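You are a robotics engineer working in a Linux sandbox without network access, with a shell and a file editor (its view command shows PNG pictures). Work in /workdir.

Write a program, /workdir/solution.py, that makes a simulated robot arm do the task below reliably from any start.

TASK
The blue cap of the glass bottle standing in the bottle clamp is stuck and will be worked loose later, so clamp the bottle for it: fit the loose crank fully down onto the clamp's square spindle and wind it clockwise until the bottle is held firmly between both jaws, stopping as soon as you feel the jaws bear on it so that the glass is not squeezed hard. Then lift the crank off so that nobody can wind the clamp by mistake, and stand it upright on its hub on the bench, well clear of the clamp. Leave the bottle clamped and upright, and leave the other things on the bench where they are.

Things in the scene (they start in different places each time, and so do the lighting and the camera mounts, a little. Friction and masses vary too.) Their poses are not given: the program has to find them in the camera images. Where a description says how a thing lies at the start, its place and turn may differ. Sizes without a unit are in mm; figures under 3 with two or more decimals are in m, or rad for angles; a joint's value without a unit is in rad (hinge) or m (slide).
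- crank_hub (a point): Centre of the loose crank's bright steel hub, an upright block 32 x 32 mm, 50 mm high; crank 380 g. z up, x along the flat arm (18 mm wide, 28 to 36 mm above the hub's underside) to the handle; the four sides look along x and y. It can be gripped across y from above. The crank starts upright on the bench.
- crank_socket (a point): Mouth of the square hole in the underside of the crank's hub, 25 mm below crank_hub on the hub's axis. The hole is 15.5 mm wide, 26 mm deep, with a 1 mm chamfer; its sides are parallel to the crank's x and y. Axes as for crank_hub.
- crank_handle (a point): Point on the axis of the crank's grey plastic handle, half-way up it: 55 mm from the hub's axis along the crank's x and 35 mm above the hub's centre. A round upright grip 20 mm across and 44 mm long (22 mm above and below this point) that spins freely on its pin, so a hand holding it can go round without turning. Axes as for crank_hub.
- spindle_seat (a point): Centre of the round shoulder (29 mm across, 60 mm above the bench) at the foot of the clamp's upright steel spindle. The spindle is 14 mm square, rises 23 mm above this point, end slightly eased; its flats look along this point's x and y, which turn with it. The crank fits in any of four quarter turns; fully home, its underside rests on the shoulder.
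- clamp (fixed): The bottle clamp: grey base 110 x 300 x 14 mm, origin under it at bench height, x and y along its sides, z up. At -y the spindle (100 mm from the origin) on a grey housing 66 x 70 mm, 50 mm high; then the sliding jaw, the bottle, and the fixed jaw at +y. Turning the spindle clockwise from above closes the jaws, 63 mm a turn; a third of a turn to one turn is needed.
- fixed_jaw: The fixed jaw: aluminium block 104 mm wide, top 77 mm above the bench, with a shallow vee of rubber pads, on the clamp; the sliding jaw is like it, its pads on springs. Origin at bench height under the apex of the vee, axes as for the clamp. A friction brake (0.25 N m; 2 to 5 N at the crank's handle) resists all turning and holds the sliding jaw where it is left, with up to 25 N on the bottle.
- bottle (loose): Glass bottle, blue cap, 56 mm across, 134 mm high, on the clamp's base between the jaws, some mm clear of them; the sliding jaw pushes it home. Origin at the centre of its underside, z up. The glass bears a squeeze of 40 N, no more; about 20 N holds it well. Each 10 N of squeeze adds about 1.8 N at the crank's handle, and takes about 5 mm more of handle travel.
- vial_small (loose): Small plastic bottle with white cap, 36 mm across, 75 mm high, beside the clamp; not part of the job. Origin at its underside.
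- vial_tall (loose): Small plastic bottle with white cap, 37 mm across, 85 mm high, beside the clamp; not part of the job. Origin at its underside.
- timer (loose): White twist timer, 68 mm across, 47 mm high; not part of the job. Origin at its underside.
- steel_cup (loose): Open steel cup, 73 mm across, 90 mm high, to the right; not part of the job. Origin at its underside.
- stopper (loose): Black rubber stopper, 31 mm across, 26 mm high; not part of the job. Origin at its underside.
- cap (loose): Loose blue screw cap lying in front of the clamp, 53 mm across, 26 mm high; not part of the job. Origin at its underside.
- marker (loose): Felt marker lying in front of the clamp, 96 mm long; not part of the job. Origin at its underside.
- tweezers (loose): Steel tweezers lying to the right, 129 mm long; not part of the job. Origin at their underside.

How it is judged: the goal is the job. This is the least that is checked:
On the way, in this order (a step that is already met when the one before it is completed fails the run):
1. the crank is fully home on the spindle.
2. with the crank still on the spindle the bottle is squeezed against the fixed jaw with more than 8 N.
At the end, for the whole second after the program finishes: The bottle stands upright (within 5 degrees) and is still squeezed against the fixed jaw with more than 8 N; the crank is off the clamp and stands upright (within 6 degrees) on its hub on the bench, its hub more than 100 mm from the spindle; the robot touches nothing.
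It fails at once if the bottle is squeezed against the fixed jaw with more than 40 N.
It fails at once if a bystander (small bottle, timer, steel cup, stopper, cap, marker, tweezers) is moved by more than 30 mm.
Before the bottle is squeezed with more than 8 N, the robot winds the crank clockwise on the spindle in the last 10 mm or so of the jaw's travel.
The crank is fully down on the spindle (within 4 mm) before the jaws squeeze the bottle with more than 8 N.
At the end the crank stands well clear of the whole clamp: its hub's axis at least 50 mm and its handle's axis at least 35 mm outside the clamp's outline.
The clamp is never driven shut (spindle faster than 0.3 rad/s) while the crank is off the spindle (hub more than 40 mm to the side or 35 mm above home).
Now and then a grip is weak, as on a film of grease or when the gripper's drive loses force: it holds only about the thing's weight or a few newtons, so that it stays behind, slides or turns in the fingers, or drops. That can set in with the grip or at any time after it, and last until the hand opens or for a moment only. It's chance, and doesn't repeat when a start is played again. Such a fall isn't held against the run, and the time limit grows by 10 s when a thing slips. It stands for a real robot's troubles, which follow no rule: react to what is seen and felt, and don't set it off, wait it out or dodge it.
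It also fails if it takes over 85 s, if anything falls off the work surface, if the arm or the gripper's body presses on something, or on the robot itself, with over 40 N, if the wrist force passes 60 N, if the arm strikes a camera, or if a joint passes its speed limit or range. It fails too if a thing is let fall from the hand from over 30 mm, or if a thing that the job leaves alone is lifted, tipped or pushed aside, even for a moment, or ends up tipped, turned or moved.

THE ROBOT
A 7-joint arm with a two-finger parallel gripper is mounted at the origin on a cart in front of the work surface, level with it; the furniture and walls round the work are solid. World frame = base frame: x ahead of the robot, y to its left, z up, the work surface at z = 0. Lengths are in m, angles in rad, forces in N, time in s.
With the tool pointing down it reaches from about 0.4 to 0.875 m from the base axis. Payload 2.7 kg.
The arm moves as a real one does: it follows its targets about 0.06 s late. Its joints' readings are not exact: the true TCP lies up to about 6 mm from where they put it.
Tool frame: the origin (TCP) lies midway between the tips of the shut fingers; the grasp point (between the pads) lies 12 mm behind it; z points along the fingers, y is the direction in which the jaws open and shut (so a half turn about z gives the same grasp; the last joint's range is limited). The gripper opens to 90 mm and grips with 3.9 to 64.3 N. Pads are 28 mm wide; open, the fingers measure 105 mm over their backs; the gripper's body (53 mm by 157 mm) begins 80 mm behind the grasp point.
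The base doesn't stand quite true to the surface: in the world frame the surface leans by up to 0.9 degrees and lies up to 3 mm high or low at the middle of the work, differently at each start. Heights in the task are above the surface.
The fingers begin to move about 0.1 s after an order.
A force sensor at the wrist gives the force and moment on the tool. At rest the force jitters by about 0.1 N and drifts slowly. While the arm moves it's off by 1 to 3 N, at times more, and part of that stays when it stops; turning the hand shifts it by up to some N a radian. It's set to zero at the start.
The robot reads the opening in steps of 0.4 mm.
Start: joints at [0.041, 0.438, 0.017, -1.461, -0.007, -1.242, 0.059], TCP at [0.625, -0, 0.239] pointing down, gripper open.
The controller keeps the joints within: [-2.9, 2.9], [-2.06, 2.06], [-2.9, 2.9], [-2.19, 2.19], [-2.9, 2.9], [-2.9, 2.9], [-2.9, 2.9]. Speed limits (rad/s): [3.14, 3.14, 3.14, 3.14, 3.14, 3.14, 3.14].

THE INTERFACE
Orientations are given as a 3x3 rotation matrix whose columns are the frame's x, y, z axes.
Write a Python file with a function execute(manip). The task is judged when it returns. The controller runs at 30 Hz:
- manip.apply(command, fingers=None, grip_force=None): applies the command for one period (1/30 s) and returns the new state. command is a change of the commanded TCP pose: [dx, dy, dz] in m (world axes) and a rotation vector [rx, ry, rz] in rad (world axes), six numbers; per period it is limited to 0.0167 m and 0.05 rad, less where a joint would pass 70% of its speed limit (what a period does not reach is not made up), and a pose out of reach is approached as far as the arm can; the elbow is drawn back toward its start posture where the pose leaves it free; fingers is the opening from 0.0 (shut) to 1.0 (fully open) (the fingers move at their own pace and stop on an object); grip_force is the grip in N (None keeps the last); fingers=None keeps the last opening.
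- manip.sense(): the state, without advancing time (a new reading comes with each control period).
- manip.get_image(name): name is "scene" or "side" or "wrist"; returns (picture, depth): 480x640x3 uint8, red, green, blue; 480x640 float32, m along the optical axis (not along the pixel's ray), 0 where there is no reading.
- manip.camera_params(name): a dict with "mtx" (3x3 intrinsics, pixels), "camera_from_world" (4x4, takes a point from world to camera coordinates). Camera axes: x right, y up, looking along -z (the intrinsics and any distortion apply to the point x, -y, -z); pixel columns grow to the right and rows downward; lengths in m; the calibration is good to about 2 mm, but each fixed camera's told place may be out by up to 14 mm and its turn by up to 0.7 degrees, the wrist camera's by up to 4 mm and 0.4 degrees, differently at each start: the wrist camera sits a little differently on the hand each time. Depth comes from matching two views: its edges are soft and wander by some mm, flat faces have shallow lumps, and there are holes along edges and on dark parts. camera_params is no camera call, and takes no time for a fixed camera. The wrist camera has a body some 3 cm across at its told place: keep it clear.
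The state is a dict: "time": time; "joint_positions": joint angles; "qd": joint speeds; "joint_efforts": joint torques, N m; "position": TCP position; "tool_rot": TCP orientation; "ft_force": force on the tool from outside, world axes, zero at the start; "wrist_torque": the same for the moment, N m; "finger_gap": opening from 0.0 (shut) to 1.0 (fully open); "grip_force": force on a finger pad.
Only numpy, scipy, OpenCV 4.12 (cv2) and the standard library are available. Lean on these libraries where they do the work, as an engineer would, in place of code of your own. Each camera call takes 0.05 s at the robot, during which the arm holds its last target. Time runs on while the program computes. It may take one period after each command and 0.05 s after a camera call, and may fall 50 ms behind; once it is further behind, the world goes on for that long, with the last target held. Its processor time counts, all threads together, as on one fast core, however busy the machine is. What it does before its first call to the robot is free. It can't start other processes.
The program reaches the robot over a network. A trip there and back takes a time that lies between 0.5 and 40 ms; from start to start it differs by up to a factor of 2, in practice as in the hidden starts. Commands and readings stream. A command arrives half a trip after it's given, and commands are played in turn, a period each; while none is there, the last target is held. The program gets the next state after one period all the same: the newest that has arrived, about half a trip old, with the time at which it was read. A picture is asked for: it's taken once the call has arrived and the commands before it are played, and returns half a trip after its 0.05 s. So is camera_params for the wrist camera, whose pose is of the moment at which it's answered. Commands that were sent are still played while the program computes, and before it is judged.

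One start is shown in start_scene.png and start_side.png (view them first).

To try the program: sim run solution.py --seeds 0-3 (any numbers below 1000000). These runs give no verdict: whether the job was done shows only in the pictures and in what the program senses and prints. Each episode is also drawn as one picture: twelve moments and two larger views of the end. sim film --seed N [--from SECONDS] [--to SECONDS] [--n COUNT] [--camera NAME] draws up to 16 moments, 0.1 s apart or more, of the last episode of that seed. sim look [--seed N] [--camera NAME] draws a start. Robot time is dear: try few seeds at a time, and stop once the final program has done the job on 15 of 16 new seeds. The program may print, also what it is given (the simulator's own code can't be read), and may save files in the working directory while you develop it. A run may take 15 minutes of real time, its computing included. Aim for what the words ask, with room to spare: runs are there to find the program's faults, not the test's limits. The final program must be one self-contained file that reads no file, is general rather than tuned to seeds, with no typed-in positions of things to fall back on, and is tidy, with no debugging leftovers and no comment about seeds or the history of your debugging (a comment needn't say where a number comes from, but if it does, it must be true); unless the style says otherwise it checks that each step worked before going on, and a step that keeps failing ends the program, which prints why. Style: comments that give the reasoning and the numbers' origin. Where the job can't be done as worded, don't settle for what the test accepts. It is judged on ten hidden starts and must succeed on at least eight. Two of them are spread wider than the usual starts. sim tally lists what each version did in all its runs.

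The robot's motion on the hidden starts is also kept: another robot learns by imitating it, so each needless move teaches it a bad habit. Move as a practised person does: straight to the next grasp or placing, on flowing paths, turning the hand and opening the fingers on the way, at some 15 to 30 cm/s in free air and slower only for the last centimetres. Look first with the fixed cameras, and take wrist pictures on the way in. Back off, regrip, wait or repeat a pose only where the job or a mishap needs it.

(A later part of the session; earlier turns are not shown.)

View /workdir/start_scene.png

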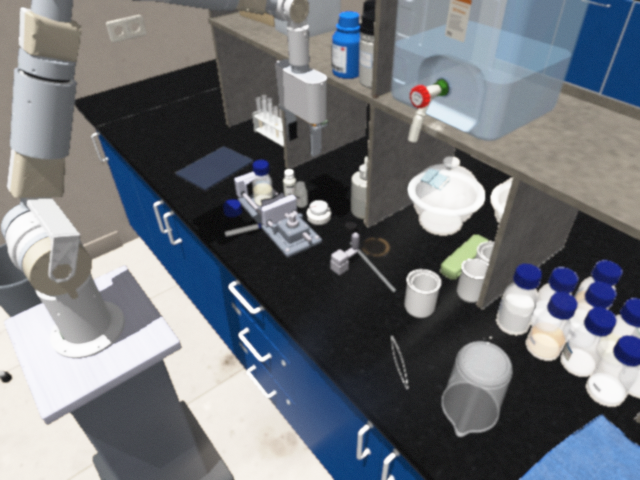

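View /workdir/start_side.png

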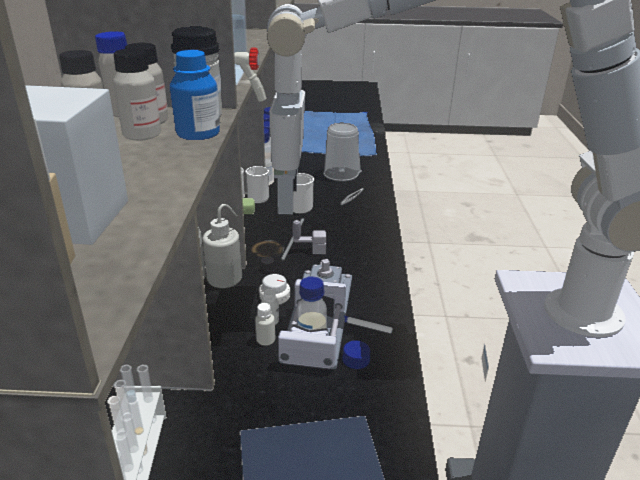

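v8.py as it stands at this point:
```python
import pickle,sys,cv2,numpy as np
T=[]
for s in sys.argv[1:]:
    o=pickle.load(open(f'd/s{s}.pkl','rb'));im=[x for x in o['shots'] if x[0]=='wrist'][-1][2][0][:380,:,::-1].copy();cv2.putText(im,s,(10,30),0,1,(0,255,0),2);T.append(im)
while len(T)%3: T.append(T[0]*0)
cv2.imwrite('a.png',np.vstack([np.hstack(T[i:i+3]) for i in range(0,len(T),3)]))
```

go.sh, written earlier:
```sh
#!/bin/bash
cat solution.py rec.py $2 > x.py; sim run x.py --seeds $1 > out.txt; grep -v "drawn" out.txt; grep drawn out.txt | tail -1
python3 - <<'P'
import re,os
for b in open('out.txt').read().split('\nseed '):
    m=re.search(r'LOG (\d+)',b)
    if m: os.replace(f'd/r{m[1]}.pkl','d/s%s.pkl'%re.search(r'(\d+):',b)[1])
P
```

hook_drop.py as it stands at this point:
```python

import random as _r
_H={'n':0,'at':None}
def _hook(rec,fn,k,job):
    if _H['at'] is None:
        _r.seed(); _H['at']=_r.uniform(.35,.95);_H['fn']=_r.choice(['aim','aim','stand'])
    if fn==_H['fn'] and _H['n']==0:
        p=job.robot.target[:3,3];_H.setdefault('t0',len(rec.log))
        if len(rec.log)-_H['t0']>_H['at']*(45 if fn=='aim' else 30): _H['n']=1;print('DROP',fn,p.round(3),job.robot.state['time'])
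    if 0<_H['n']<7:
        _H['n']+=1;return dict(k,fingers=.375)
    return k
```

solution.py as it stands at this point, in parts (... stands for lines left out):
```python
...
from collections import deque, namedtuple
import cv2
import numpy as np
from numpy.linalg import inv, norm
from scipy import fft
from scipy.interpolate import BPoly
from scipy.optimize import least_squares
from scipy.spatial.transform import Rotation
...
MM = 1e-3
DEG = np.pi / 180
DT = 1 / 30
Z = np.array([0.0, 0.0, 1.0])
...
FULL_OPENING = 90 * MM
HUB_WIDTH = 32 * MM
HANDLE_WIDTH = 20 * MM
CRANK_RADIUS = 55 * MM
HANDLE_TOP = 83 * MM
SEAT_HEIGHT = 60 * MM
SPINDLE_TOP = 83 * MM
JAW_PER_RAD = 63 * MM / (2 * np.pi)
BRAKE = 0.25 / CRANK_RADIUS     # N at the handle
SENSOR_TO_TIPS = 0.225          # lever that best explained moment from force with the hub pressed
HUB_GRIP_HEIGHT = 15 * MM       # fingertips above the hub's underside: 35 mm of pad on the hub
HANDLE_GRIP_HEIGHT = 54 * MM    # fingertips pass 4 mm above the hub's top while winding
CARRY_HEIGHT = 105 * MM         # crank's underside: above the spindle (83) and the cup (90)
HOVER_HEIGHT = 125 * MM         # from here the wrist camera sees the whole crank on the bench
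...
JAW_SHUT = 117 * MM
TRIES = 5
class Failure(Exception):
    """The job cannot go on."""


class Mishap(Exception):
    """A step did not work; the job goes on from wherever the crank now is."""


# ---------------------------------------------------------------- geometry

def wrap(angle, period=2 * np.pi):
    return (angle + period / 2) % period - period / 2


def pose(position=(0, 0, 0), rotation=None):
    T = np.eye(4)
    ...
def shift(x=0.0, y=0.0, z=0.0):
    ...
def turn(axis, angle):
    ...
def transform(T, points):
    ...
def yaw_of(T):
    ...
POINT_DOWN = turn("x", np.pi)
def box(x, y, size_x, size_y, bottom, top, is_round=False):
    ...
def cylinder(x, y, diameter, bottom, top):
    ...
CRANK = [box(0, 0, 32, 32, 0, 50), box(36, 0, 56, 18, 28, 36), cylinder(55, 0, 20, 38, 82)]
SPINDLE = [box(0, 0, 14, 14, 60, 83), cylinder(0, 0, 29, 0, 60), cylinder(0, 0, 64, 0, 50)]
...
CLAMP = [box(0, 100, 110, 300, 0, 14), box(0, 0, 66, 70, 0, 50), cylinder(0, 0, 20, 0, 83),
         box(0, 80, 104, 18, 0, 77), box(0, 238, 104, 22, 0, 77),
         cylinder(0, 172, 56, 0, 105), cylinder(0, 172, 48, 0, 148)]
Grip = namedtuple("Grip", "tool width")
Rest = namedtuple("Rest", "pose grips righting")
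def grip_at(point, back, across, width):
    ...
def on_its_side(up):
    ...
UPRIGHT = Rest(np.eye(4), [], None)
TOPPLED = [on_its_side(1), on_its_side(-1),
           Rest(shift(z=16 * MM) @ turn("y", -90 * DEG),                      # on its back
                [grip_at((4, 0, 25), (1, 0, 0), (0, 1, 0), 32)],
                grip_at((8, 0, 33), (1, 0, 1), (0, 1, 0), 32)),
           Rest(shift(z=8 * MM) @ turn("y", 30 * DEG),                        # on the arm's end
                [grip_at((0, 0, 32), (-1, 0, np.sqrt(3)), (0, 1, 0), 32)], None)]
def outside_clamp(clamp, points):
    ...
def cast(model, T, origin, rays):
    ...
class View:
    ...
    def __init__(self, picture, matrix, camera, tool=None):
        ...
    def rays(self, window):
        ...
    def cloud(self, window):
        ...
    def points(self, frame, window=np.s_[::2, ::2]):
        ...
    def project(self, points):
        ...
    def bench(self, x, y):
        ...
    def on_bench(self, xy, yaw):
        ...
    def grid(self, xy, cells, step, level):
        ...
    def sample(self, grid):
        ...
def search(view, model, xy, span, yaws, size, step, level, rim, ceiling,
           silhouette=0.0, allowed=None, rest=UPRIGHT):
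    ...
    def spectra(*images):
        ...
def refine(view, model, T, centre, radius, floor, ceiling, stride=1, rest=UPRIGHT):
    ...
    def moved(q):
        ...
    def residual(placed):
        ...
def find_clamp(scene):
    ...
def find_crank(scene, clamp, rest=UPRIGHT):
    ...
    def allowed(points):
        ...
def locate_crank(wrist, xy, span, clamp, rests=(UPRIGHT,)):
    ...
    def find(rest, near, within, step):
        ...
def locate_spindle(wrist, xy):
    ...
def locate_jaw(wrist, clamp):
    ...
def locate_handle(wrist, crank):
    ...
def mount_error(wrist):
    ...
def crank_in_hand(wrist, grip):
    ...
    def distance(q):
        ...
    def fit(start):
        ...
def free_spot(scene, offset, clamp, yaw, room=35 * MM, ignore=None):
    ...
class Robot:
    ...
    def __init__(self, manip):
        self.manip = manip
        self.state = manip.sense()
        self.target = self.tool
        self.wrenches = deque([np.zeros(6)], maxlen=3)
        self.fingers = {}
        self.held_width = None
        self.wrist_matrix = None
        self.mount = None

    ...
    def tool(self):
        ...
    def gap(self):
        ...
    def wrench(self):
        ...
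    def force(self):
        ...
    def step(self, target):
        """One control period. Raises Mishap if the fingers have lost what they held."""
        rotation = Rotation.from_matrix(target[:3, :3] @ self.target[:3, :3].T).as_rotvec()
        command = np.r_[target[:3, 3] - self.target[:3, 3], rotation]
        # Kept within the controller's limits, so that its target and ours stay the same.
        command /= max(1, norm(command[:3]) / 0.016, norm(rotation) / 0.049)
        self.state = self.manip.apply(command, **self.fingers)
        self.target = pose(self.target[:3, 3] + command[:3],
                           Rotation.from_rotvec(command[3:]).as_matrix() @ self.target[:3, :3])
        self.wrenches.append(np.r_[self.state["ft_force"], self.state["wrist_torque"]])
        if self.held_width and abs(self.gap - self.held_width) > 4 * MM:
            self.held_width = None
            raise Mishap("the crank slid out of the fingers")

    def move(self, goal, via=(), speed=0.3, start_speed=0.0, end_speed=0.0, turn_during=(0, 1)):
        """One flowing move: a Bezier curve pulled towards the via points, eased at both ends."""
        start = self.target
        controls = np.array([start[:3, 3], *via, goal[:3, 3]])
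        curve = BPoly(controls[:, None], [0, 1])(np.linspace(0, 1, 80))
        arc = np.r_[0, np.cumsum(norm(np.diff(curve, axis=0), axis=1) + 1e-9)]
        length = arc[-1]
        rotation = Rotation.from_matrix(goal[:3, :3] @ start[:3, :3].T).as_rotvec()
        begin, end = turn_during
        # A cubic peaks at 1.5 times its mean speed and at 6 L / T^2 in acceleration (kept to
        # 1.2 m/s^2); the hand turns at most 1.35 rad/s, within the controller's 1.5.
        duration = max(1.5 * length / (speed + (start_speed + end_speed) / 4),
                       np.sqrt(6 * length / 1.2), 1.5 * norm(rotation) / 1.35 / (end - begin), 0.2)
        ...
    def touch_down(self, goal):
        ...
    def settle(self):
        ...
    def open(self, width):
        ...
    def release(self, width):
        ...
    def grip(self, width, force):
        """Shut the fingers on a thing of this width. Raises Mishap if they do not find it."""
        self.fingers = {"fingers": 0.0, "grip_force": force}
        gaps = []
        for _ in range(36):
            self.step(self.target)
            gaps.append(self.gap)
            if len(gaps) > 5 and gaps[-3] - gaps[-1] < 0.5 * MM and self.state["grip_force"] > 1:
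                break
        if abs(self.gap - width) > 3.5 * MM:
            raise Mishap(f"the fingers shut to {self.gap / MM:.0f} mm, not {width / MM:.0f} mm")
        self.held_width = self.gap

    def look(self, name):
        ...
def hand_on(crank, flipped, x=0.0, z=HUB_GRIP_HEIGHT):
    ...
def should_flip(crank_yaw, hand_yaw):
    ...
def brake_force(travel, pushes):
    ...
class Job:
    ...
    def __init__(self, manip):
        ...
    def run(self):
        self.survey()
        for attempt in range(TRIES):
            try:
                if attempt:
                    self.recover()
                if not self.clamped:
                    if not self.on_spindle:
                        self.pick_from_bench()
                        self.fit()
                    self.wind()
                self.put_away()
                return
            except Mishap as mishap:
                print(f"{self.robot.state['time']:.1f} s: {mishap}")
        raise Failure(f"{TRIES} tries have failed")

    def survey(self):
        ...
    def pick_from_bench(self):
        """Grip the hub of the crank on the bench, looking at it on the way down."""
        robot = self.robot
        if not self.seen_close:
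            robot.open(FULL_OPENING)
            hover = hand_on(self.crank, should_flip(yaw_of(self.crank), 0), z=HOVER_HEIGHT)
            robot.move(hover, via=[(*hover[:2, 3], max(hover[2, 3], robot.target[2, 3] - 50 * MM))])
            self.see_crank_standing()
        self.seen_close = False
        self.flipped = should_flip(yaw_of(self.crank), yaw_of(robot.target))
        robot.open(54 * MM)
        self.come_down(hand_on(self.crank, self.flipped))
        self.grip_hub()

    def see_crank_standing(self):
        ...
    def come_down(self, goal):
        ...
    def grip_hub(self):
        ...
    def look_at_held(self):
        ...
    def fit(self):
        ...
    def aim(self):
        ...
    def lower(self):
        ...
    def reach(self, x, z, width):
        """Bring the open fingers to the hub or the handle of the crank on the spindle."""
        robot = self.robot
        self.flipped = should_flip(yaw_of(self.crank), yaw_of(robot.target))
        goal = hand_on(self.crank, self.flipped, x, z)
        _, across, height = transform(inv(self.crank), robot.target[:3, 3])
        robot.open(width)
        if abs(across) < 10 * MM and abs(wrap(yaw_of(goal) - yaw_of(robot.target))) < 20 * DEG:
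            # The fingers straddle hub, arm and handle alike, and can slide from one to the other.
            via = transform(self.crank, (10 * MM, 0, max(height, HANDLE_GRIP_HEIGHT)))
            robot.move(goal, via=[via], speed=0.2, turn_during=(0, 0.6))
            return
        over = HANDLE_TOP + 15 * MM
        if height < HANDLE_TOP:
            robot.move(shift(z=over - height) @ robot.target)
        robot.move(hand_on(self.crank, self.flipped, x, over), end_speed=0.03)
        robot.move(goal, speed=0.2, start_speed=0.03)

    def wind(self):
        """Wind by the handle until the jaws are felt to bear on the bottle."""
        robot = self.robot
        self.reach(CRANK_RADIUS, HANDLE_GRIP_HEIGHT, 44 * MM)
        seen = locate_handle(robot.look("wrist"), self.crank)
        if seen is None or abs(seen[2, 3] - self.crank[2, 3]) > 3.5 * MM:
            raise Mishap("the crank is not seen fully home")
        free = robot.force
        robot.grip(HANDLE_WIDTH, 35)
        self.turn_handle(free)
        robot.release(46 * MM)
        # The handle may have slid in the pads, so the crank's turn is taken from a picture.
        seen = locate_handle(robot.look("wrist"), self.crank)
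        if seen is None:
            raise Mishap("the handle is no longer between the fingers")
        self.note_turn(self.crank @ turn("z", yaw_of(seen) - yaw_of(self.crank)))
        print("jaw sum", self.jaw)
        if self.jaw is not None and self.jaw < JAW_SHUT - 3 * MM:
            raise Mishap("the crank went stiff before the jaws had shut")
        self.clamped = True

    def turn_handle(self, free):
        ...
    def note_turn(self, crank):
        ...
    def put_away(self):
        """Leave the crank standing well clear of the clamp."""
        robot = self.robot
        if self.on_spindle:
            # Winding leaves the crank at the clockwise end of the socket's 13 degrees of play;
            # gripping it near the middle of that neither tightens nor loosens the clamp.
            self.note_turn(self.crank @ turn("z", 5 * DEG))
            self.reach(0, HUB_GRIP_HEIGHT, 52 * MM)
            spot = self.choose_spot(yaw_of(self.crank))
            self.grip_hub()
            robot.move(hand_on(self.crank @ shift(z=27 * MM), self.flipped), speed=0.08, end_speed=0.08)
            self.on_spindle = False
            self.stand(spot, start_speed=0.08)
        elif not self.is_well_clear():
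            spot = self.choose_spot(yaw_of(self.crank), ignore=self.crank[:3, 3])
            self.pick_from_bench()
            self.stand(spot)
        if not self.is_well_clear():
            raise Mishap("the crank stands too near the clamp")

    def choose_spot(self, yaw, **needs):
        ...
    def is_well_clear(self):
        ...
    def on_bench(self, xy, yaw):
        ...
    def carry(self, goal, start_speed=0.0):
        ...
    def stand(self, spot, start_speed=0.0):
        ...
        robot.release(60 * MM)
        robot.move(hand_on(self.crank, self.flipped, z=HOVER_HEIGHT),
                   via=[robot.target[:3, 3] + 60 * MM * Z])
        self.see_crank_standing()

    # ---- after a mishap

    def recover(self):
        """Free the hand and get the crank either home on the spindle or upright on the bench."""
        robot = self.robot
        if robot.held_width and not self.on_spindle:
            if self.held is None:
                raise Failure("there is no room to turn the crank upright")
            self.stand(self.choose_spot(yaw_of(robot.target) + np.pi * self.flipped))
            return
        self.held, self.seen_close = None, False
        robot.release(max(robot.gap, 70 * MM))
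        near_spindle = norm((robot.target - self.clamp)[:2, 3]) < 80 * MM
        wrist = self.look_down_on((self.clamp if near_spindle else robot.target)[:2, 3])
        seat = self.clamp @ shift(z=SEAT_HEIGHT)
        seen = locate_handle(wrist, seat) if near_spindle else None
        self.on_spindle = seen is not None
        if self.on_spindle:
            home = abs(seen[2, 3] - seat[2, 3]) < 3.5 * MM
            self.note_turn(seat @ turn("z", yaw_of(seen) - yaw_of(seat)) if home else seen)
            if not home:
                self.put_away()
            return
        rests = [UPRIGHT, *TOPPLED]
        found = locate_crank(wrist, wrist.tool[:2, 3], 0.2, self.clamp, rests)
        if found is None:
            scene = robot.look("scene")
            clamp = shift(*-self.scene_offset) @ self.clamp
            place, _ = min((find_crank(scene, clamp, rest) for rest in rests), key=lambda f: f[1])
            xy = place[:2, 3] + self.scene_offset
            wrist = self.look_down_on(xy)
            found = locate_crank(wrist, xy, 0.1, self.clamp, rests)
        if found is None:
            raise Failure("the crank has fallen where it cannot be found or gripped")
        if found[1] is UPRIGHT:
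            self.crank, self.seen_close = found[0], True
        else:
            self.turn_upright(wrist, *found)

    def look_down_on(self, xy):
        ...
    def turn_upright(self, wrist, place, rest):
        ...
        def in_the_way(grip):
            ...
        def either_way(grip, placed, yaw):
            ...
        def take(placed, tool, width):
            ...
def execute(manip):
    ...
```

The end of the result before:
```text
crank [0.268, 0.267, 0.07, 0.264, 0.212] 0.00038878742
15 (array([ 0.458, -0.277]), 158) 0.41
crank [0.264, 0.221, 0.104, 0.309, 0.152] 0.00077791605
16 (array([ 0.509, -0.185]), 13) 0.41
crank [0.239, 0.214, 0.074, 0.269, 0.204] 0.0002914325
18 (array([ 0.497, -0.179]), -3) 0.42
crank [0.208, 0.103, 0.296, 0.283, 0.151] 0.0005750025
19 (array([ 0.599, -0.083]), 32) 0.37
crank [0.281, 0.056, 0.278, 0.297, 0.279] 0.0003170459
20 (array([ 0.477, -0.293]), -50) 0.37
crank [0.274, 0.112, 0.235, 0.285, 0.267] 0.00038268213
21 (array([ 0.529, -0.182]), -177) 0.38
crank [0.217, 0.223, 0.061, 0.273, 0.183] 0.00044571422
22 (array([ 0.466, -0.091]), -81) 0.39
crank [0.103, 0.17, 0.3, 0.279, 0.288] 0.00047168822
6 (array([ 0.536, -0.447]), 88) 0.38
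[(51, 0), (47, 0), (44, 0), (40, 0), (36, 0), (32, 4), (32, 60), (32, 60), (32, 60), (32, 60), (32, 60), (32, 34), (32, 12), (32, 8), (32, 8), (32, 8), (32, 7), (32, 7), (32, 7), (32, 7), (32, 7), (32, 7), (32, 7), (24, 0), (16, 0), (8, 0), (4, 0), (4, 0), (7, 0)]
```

```bash
cd /workdir; python3 - <<'E'
s=open('solution.py').read()
def rep(a,b):
    global s
    assert s.count(a)==1,(s.count(a),a)
    s=s.replace(a,b)
rep('''        self.held_width = None
        self.wrist_matrix''','''        self.held_width = None
        self.gripped_at = None      # set for as long as a weak grip could simply be renewed
        self.wrist_matrix''')
rep('''            raise Mishap("the crank slid out of the fingers")
''','''            raise Mishap("the crank slid out of the fingers")
        if self.gripped_at is not None and self.held_width:
            if self.state["position"][2] > self.gripped_at[2, 3] + 20 * MM:
                self.gripped_at = None
            elif self.state["grip_force"] < 0.3 * self.fingers["grip_force"]:
                self.renounce_grip()

    def renounce_grip(self):
        """The grip has gone weak before the crank was properly lifted: put it back and let go."""
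        place, self.gripped_at = self.gripped_at, None
        if self.held_width > HANDLE_WIDTH + 5 * MM:
            self.move(place, speed=0.06)
        self.release(min(self.gap + 12 * MM, FULL_OPENING))
        raise WeakGrip("the grip went weak")
''')
s=s.replace("renounce_grip","put_back")
rep('''        self.held_width = self.gap
''','''        self.held_width, self.gripped_at = self.gap, self.target
''')
rep('''# ---------------------------------------------------------------- geometry''','''class WeakGrip(Mishap):
    """The pads lost their force, and the crank was let go where it had been gripped."""


# ---------------------------------------------------------------- geometry''')
rep('''        for attempt in range(TRIES):
            try:
                if attempt:
                    self.recover()
''','''        trouble = None
        for _ in range(TRIES):
            try:
                if trouble:
                    self.recover(trouble)
''')
rep('''                print(f"{self.robot.state['time']:.1f} s: {mishap}")
''','''                print(f"{self.robot.state['time']:.1f} s: {mishap}")
                trouble = mishap
''')
rep('''    def recover(self):''','''    def recover(self, trouble):''')
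rep('''        self.held, self.seen_close = None, False
''','''        had_hub, self.held = self.held is not None, None
        self.seen_close = had_hub and isinstance(trouble, WeakGrip)
        if self.seen_close:
            return
        if self.on_spindle and not had_hub and self.see_handle():
            return
''')
rep('''        robot.release(46 * MM)
        # The handle may have slid in the pads, so the crank's turn is taken from a picture.
        seen = locate_handle(robot.look("wrist"), self.crank)
        if seen is None:
            raise Mishap("the handle is no longer between the fingers")
        self.note_turn(self.crank @ turn("z", yaw_of(seen) - yaw_of(self.crank)))
''','''        if not self.see_handle():
            raise Mishap("the handle is no longer between the fingers")
''')
rep('''        self.clamped = True

''','''        # Winding leaves the crank at the clockwise end of the socket's 13 degrees of play;
        # gripping the hub near the middle of that neither tightens nor loosens the clamp.
        self.crank = self.crank @ turn("z", 5 * DEG)
        self.clamped = True

    def see_handle(self):
        """Let go of the handle and take the crank's turn from a picture, as it may have slid."""
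        self.robot.release(46 * MM)
        seen = locate_handle(self.robot.look("wrist"), self.crank)
        if seen is None or abs(seen[2, 3] - self.crank[2, 3]) > 3.5 * MM:
            return False
        self.note_turn(self.crank @ turn("z", yaw_of(seen) - yaw_of(self.crank)))
        return True

''')
rep('''            # Winding leaves the crank at the clockwise end of the socket's 13 degrees of play;
            # gripping it near the middle of that neither tightens nor loosens the clamp.
            self.note_turn(self.crank @ turn("z", 5 * DEG))
''','')
rep('''        robot.open(width)
        if abs(across)''','''        robot.open(width)
        if norm((goal - robot.target)[:3, 3]) < 20 * MM:
            # Only the grip is to be renewed. Round the handle the hand may keep any yaw.
            robot.move(pose(goal[:3, 3], (robot.target if x else goal)[:3, :3]))
            return
        if abs(across)''')
rep('''        robot.open(54 * MM)
        self.come_down(hand_on(self.crank, self.flipped))
''','''        grasp = hand_on(self.crank, self.flipped)
        if norm((grasp - robot.target)[:3, 3]) > 2 * MM:
            robot.open(54 * MM)
            self.come_down(grasp)
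''')
rep('''        robot.release(max(robot.gap, 70 * MM))
''','''        robot.release(np.clip(robot.gap, 70 * MM, FULL_OPENING))
''')
rep("TRIES = 5","TRIES = 7")
open('solution.py','w').write(s)
E
sed -i 's/if _H\[.n.\]==0/&/; s/_r.uniform(.35,.95)/_r.uniform(.3,.9)/' hook_drop.py
./go.sh 15,16,18,19 hook_drop.py | grep -v "^    \(spindle\|jaw \[\|LOG\)"
```

```text
seed 15: ran (9.29 s, 0.69 s of it while the program computed)
  peaks (forces smoothed over 0.04 s; joint_speed as a share of its limit): {'wrist_N': 8.09, 'joint_speed': 0.17}
  printed:
    crank [0.063] 0.0006458581
    DROP aim [ 0.49  -0.223  0.124] 4.4667
    4.9 s: the crank slid out of the fingers
    crank [0.3, 0.287, 0.165, 0.259, 0.25] 0.005452354
    crank [0.28, 0.27, 0.272, 0.294, 0.268] inf
    Stopped: the crank has fallen where it cannot be found or gripped
seed 16: ran (47.38 s, 0.77 s of it while the program computed)
  peaks (forces smoothed over 0.04 s; joint_speed as a share of its limit): {'wrist_N': 18.95, 'joint_speed': 0.7}
  printed:
    crank [0.071] 0.000530199
    DROP aim [ 0.541 -0.16   0.125] 4.7417
    5.1 s: the crank slid out of the fingers
    crank [0.259, 0.084, 0.193, 0.276, 0.275] 0.00034342607
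    placed -4.0
    crank [0.053] 0.0003093948
    15.6 s: the crank slid out of the fingers
    crank [0.297, 0.058, 0.294, 0.275, 0.298] 0.00029833888
    placed -2.0
    crank [0.074] 0.00029462192
    placed -4.7
    crank [0.076] 0.0004884647
    in hand [ 0.82 -0.44  0.13] 0.91
    home [ 0.5  0.5 60. ] [-0.4 -0.1] 5.2 0.0 35.475
    handle [57.4 -0.7 83.3] 382
    wound [252.9 256.9   8.5   5.5 -72.9   1.2  -2.6] jaw 0.11769210999364098
    handle [54.8  0.1 82.4] 344
    jaw sum 0.11768197823649812
    in hand [-0.35  1.38 -0.5 ] 0.92
    placed -0.6
    crank [0.074] 0.00056777557
seed 18: ran (8.84 s, 0.78 s of it while the program computed)
  peaks (forces smoothed over 0.04 s; joint_speed as a share of its limit): {'wrist_N': 5.0, 'joint_speed': 0.46}
  printed:
    crank [0.123] 0.000390384
    DROP aim [ 0.506 -0.229  0.123] 4.5667
    5.0 s: the crank slid out of the fingers
    crank [0.246, 0.218, 0.218, 0.27, 0.2] 0.0046230056
    crank [0.274, 0.288, 0.166, 0.297, 0.199] 0.002660403
    Stopped: the crank has fallen where it cannot be found or gripped
seed 19: ran (61.44 s, 1.52 s of it while the program computed)
  peaks (forces smoothed over 0.04 s; joint_speed as a share of its limit): {'wrist_N': 20.35, 'joint_speed': 0.66}
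  printed:
    crank [0.063] 0.0004353951
    DROP aim [ 0.549 -0.017  0.122] 3.6833
    4.1 s: the crank slid out of the fingers
    crank [0.253, 0.171, 0.088, 0.272, 0.243] 0.00038168466
    placed 4.0
    crank [0.056] 0.00031080726
    14.2 s: the crank slid out of the fingers
    crank [0.3, 0.296, 0.091, 0.299, 0.298] 0.00030219334
    placed -2.0
    crank [0.074] 0.00031317663
    23.3 s: the crank slid out of the fingers
    crank [0.3, 0.296, 0.053, 0.299, 0.3] 0.00029668264
    placed -2.7
    crank [0.061] 0.00033043517
    32.8 s: the crank slid out of the fingers
    crank [0.299, 0.302, 0.057, 0.299, 0.3] 0.000304933
    37.5 s: the grip went weak
    crank [0.3, 0.29, 0.066, 0.3, 0.301] 0.000368179
    placed -2.0
    crank [0.051] 0.00029186378
    48.0 s: the crank slid out of the fingers
    crank [0.3, 0.3, 0.063, 0.3, 0.301] 0.0002693126
    placed -2.0
    crank [0.05] 0.0003411145
    60.1 s: the crank slid out of the fingers
    Stopped: 7 tries have failed
4 run
seed 19 drawn, picture: /workdir/pics/film_67_19.png
```

```bash
cd /workdir; python3 v8.py 15 18 19; sim film --seed 19 --from 10 --to 15 --n 12 --camera side;  python3 - <<'E'
import pickle,numpy as np
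L=pickle.load(open('d/s19.pkl','rb'))['log']
for l in L:
    if 12<l[2]['time']<14.3: print(l[0],round(l[2]['time'],2),round(l[2]['finger_gap']*90,1),round(l[2]['grip_force']),l[2]['ft_force'].round(1),l[2]['position'].round(3),l[2]['joint_positions'].round(2))
E
```

View /workdir/a.png

```text
picture: /workdir/pics/part_0_19.png
come_down 12.01 90.2 0 [ 0.   0.8 -0.3] [ 0.563 -0.095  0.134] [ 0.05  0.49 -0.22 -1.68  0.13 -0.99  1.35]
come_down 12.04 90.2 0 [-0.9 -2.  -1.3] [ 0.563 -0.096  0.135] [ 0.05  0.49 -0.22 -1.68  0.13 -0.99  1.35]
come_down 12.07 90.2 0 [-0.9 -1.9  0. ] [ 0.564 -0.096  0.135] [ 0.06  0.49 -0.22 -1.68  0.12 -0.99  1.37]
come_down 12.11 90.2 0 [ 0.1 -0.8  0.5] [ 0.565 -0.095  0.135] [ 0.07  0.49 -0.22 -1.68  0.1  -0.98  1.39]
come_down 12.14 90.2 0 [ 0.9 -0.8 -0. ] [ 0.566 -0.092  0.135] [ 0.09  0.49 -0.23 -1.69  0.08 -0.98  1.41]
come_down 12.18 90.2 0 [ 0.4 -1.3 -0.8] [ 0.567 -0.089  0.135] [ 0.11  0.49 -0.24 -1.69  0.06 -0.97  1.44]
come_down 12.21 90.2 0 [-0.1 -1.4 -0.6] [ 0.567 -0.086  0.136] [ 0.14  0.49 -0.25 -1.7   0.03 -0.96  1.48]
come_down 12.24 90.2 0 [ 0.4 -1.2  0.2] [ 0.567 -0.083  0.136] [ 0.17  0.49 -0.26 -1.71 -0.   -0.95  1.52]
come_down 12.28 90.2 0 [ 0.1 -0.9 -0.2] [ 0.567 -0.079  0.136] [ 0.21  0.49 -0.27 -1.71 -0.04 -0.94  1.56]
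come_down 12.31 90.2 0 [ 0.1 -0.3  0.9] [ 0.568 -0.075  0.135] [ 0.25  0.5  -0.29 -1.72 -0.07 -0.93  1.61]
come_down 12.34 90.2 0 [-0.3 -0.7 -0.1] [ 0.568 -0.071  0.134] [ 0.29  0.51 -0.31 -1.73 -0.11 -0.93  1.66]
come_down 12.38 90.2 0 [-0.6  0.2 -0.1] [ 0.568 -0.066  0.133] [ 0.34  0.52 -0.32 -1.73 -0.15 -0.92  1.71]
come_down 12.41 90.2 0 [-0.2  0.6  0. ] [ 0.567 -0.062  0.131] [ 0.38  0.53 -0.34 -1.74 -0.18 -0.92  1.76]
come_down 12.44 90.2 0 [-0.   0.4  0.8] [ 0.567 -0.057  0.128] [ 0.42  0.55 -0.36 -1.74 -0.22 -0.92  1.81]
come_down 12.47 90.2 0 [-0.2 -0.2  0.9] [ 0.568 -0.052  0.126] [ 0.46  0.57 -0.38 -1.74 -0.25 -0.92  1.86]
come_down 12.51 90.2 0 [ 0.3 -0.1  0.6] [ 0.569 -0.048  0.122] [ 0.5   0.59 -0.39 -1.75 -0.29 -0.92  1.91]
come_down 12.54 90.2 0 [ 1.1 -0.2  0.5] [ 0.569 -0.043  0.119] [ 0.54  0.61 -0.41 -1.75 -0.31 -0.92  1.95]
come_down 12.57 90.2 0 [1.  0.7 0.5] [ 0.569 -0.039  0.115] [ 0.57  0.64 -0.42 -1.75 -0.34 -0.93  1.99]
come_down 12.61 90.2 0 [ 0.2  0.9 -0.3] [ 0.568 -0.036  0.111] [ 0.6   0.66 -0.43 -1.75 -0.36 -0.93  2.03]
come_down 12.64 90.2 0 [ 0.2  1.1 -0.4] [ 0.567 -0.033  0.107] [ 0.63  0.69 -0.44 -1.75 -0.39 -0.94  2.07]
come_down 12.68 90.2 0 [ 0.1  0.1 -0.2] [ 0.566 -0.031  0.102] [ 0.65  0.71 -0.45 -1.75 -0.4  -0.95  2.1 ]
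come_down 12.71 90.2 0 [-0.1  0.4 -0.1] [ 0.565 -0.03   0.097] [ 0.67  0.73 -0.46 -1.75 -0.42 -0.95  2.12]
come_down 12.74 90.2 0 [-0.5  0.2 -0.9] [ 0.564 -0.029  0.093] [ 0.69  0.76 -0.47 -1.75 -0.43 -0.96  2.15]
come_down 12.78 90.2 0 [-0.2  0.5 -1.1] [ 0.563 -0.028  0.089] [ 0.7   0.77 -0.47 -1.75 -0.44 -0.96  2.17]
come_down 12.81 90.2 0 [ 0.6  0.8 -1.1] [ 0.563 -0.027  0.085] [ 0.71  0.79 -0.47 -1.74 -0.45 -0.96  2.18]
come_down 12.84 90.2 0 [ 0.3  0.6 -1.1] [ 0.563 -0.027  0.082] [ 0.71  0.8  -0.48 -1.74 -0.46 -0.96  2.2 ]
come_down 12.88 90.2 0 [ 0.2  0.5 -1.3] [ 0.563 -0.027  0.08 ] [ 0.72  0.81 -0.48 -1.74 -0.47 -0.96  2.2 ]
come_down 12.91 90.2 0 [ 0.1  0.2 -1.7] [ 0.563 -0.028  0.078] [ 0.72  0.82 -0.48 -1.74 -0.47 -0.96  2.21]
come_down 12.94 90.2 0 [-0.4  1.3  0. ] [ 0.563 -0.029  0.078] [ 0.72  0.82 -0.48 -1.74 -0.47 -0.96  2.21]
come_down 12.97 90.2 0 [0.  0.8 0.5] [ 0.565 -0.03   0.077] [ 0.71  0.82 -0.48 -1.74 -0.47 -0.96  2.21]
come_down 13.01 90.2 0 [0.3 0.2 0.7] [ 0.567 -0.033  0.075] [ 0.71  0.82 -0.48 -1.74 -0.48 -0.95  2.22]
come_down 13.04 90.2 0 [0.4 1.2 0.7] [ 0.568 -0.036  0.073] [ 0.7   0.83 -0.48 -1.75 -0.48 -0.94  2.22]
come_down 13.07 90.2 0 [0.7 1.  0.3] [ 0.568 -0.04   0.07 ] [ 0.7   0.83 -0.48 -1.75 -0.48 -0.93  2.22]
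come_down 13.11 90.2 0 [-0.   0.7 -0.4] [ 0.568 -0.044  0.066] [ 0.69  0.84 -0.48 -1.76 -0.49 -0.92  2.22]
come_down 13.14 90.2 0 [ 0.4  0.9 -0.4] [ 0.567 -0.049  0.062] [ 0.69  0.84 -0.48 -1.76 -0.49 -0.9   2.23]
come_down 13.18 90.2 0 [ 0.8  0.7 -0.2] [ 0.567 -0.054  0.057] [ 0.68  0.85 -0.48 -1.77 -0.5  -0.89  2.23]
come_down 13.21 90.2 0 [0.4 0.3 0.2] [ 0.567 -0.058  0.052] [ 0.67  0.85 -0.48 -1.77 -0.5  -0.88  2.23]
come_down 13.24 90.2 0 [-0.1  0.3  0.3] [ 0.567 -0.063  0.048] [ 0.67  0.86 -0.48 -1.78 -0.5  -0.87  2.24]
come_down 13.28 90.2 0 [-0.5  0.1 -0.2] [ 0.567 -0.068  0.043] [ 0.66  0.87 -0.48 -1.78 -0.51 -0.85  2.24]
come_down 13.31 90.2 0 [-0.4  0.4 -0.8] [ 0.567 -0.072  0.039] [ 0.65  0.88 -0.48 -1.78 -0.51 -0.84  2.24]
come_down 13.34 90.2 0 [-0.3  0.4 -0.4] [ 0.567 -0.076  0.034] [ 0.65  0.88 -0.48 -1.79 -0.52 -0.83  2.24]
come_down 13.38 90.2 0 [-0.2 -0.1 -0.1] [ 0.567 -0.08   0.03 ] [ 0.64  0.89 -0.48 -1.79 -0.52 -0.82  2.25]
come_down 13.41 90.2 0 [-0.7  0.1  0.1] [ 0.567 -0.084  0.026] [ 0.64  0.9  -0.48 -1.79 -0.52 -0.81  2.25]
come_down 13.44 90.2 0 [-0.   0.  -0.3] [ 0.567 -0.088  0.023] [ 0.63  0.9  -0.48 -1.8  -0.53 -0.8   2.25]
come_down 13.47 90.2 0 [ 0.4 -0.1 -0.5] [ 0.567 -0.091  0.02 ] [ 0.63  0.91 -0.49 -1.8  -0.53 -0.79  2.25]
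come_down 13.51 90.2 0 [ 0.5 -0.2 -0.5] [ 0.566 -0.093  0.017] [ 0.62  0.91 -0.49 -1.8  -0.53 -0.78  2.26]
come_down 13.54 90.2 0 [ 0.1 -0.7 -0.7] [ 0.566 -0.095  0.015] [ 0.62  0.91 -0.49 -1.8  -0.53 -0.78  2.26]
take 13.57 90.2 0 [-0.2 -0.8 -1.1] [ 0.565 -0.097  0.014] [ 0.62  0.92 -0.49 -1.8  -0.54 -0.77  2.26]
take 13.61 90.2 0 [-0.5 -0.4 -0.8] [ 0.565 -0.098  0.014] [ 0.62  0.92 -0.49 -1.8  -0.54 -0.77  2.26]
take 13.64 90.2 0 [-0.  -0.2 -0.1] [ 0.565 -0.098  0.014] [ 0.62  0.92 -0.49 -1.8  -0.54 -0.77  2.26]
take 13.68 88.6 0 [-0.1 -0.1 -0.1] [ 0.565 -0.099  0.014] [ 0.62  0.92 -0.49 -1.8  -0.54 -0.77  2.26]
take 13.71 85.9 0 [ 0.  -0.1 -0. ] [ 0.565 -0.099  0.014] [ 0.61  0.92 -0.49 -1.8  -0.54 -0.77  2.26]
take 13.74 82.4 1 [-4.3  1.   1.7] [ 0.565 -0.099  0.014] [ 0.61  0.92 -0.49 -1.8  -0.54 -0.77  2.26]
take 13.78 80.5 60 [-0.1  0.9  5. ] [ 0.565 -0.1    0.014] [ 0.61  0.92 -0.49 -1.81 -0.54 -0.77  2.26]
take 13.81 80.1 60 [-0.6  1.6  4.1] [ 0.565 -0.1    0.014] [ 0.61  0.92 -0.49 -1.81 -0.54 -0.77  2.26]
take 13.84 80.1 60 [0.1 1.6 3.6] [ 0.565 -0.1    0.014] [ 0.61  0.92 -0.49 -1.81 -0.54 -0.77  2.26]
carry 13.88 80.1 60 [0.2 1.6 2.8] [ 0.565 -0.1    0.014] [ 0.61  0.92 -0.49 -1.81 -0.55 -0.77  2.27]
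carry 13.91 80.1 60 [0.3 1.5 2.6] [ 0.565 -0.101  0.015] [ 0.61  0.92 -0.49 -1.81 -0.55 -0.77  2.27]
carry 13.94 80.1 60 [0.6 1.3 2.6] [ 0.565 -0.101  0.015] [ 0.61  0.92 -0.49 -1.81 -0.55 -0.77  2.27]
carry 13.97 80.1 60 [-0.1  1.9  6.1] [ 0.565 -0.101  0.015] [ 0.61  0.92 -0.49 -1.81 -0.55 -0.77  2.27]
carry 14.01 80.1 60 [-0.3 -0.5  4.6] [ 0.565 -0.101  0.015] [ 0.61  0.92 -0.48 -1.81 -0.55 -0.77  2.27]
carry 14.04 80.1 60 [ 1.  -0.9  1. ] [ 0.565 -0.101  0.015] [ 0.61  0.92 -0.48 -1.81 -0.55 -0.77  2.27]
carry 14.07 80.1 60 [ 0.7 -0.5 -1.2] [ 0.565 -0.101  0.015] [ 0.61  0.91 -0.48 -1.81 -0.55 -0.78  2.27]
carry 14.11 80.1 60 [ 0.1 -0.1 -2.9] [ 0.564 -0.1    0.015] [ 0.61  0.91 -0.48 -1.81 -0.55 -0.78  2.27]
carry 14.14 79.7 60 [ 0.1  0.2 -2.8] [ 0.564 -0.1    0.016] [ 0.61  0.91 -0.48 -1.81 -0.55 -0.78  2.27]
carry 14.18 77.7 61 [-1.9  3.7 16.8] [ 0.564 -0.1    0.019] [ 0.61  0.9  -0.48 -1.81 -0.55 -0.79  2.27]
carry 14.21 70.7 13 [-1.8 -6.9 17.7] [ 0.563 -0.102  0.024] [ 0.61  0.9  -0.48 -1.81 -0.56 -0.8   2.26]
recover 14.24 63.0 0 [ 1.3  1.2 -0.5] [ 0.563 -0.102  0.026] [ 0.61  0.89 -0.48 -1.81 -0.56 -0.8   2.26]
recover 14.28 54.8 0 [-0.3 -0.2 -0.5] [ 0.563 -0.101  0.027] [ 0.61  0.89 -0.48 -1.81 -0.56 -0.8   2.26]
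```

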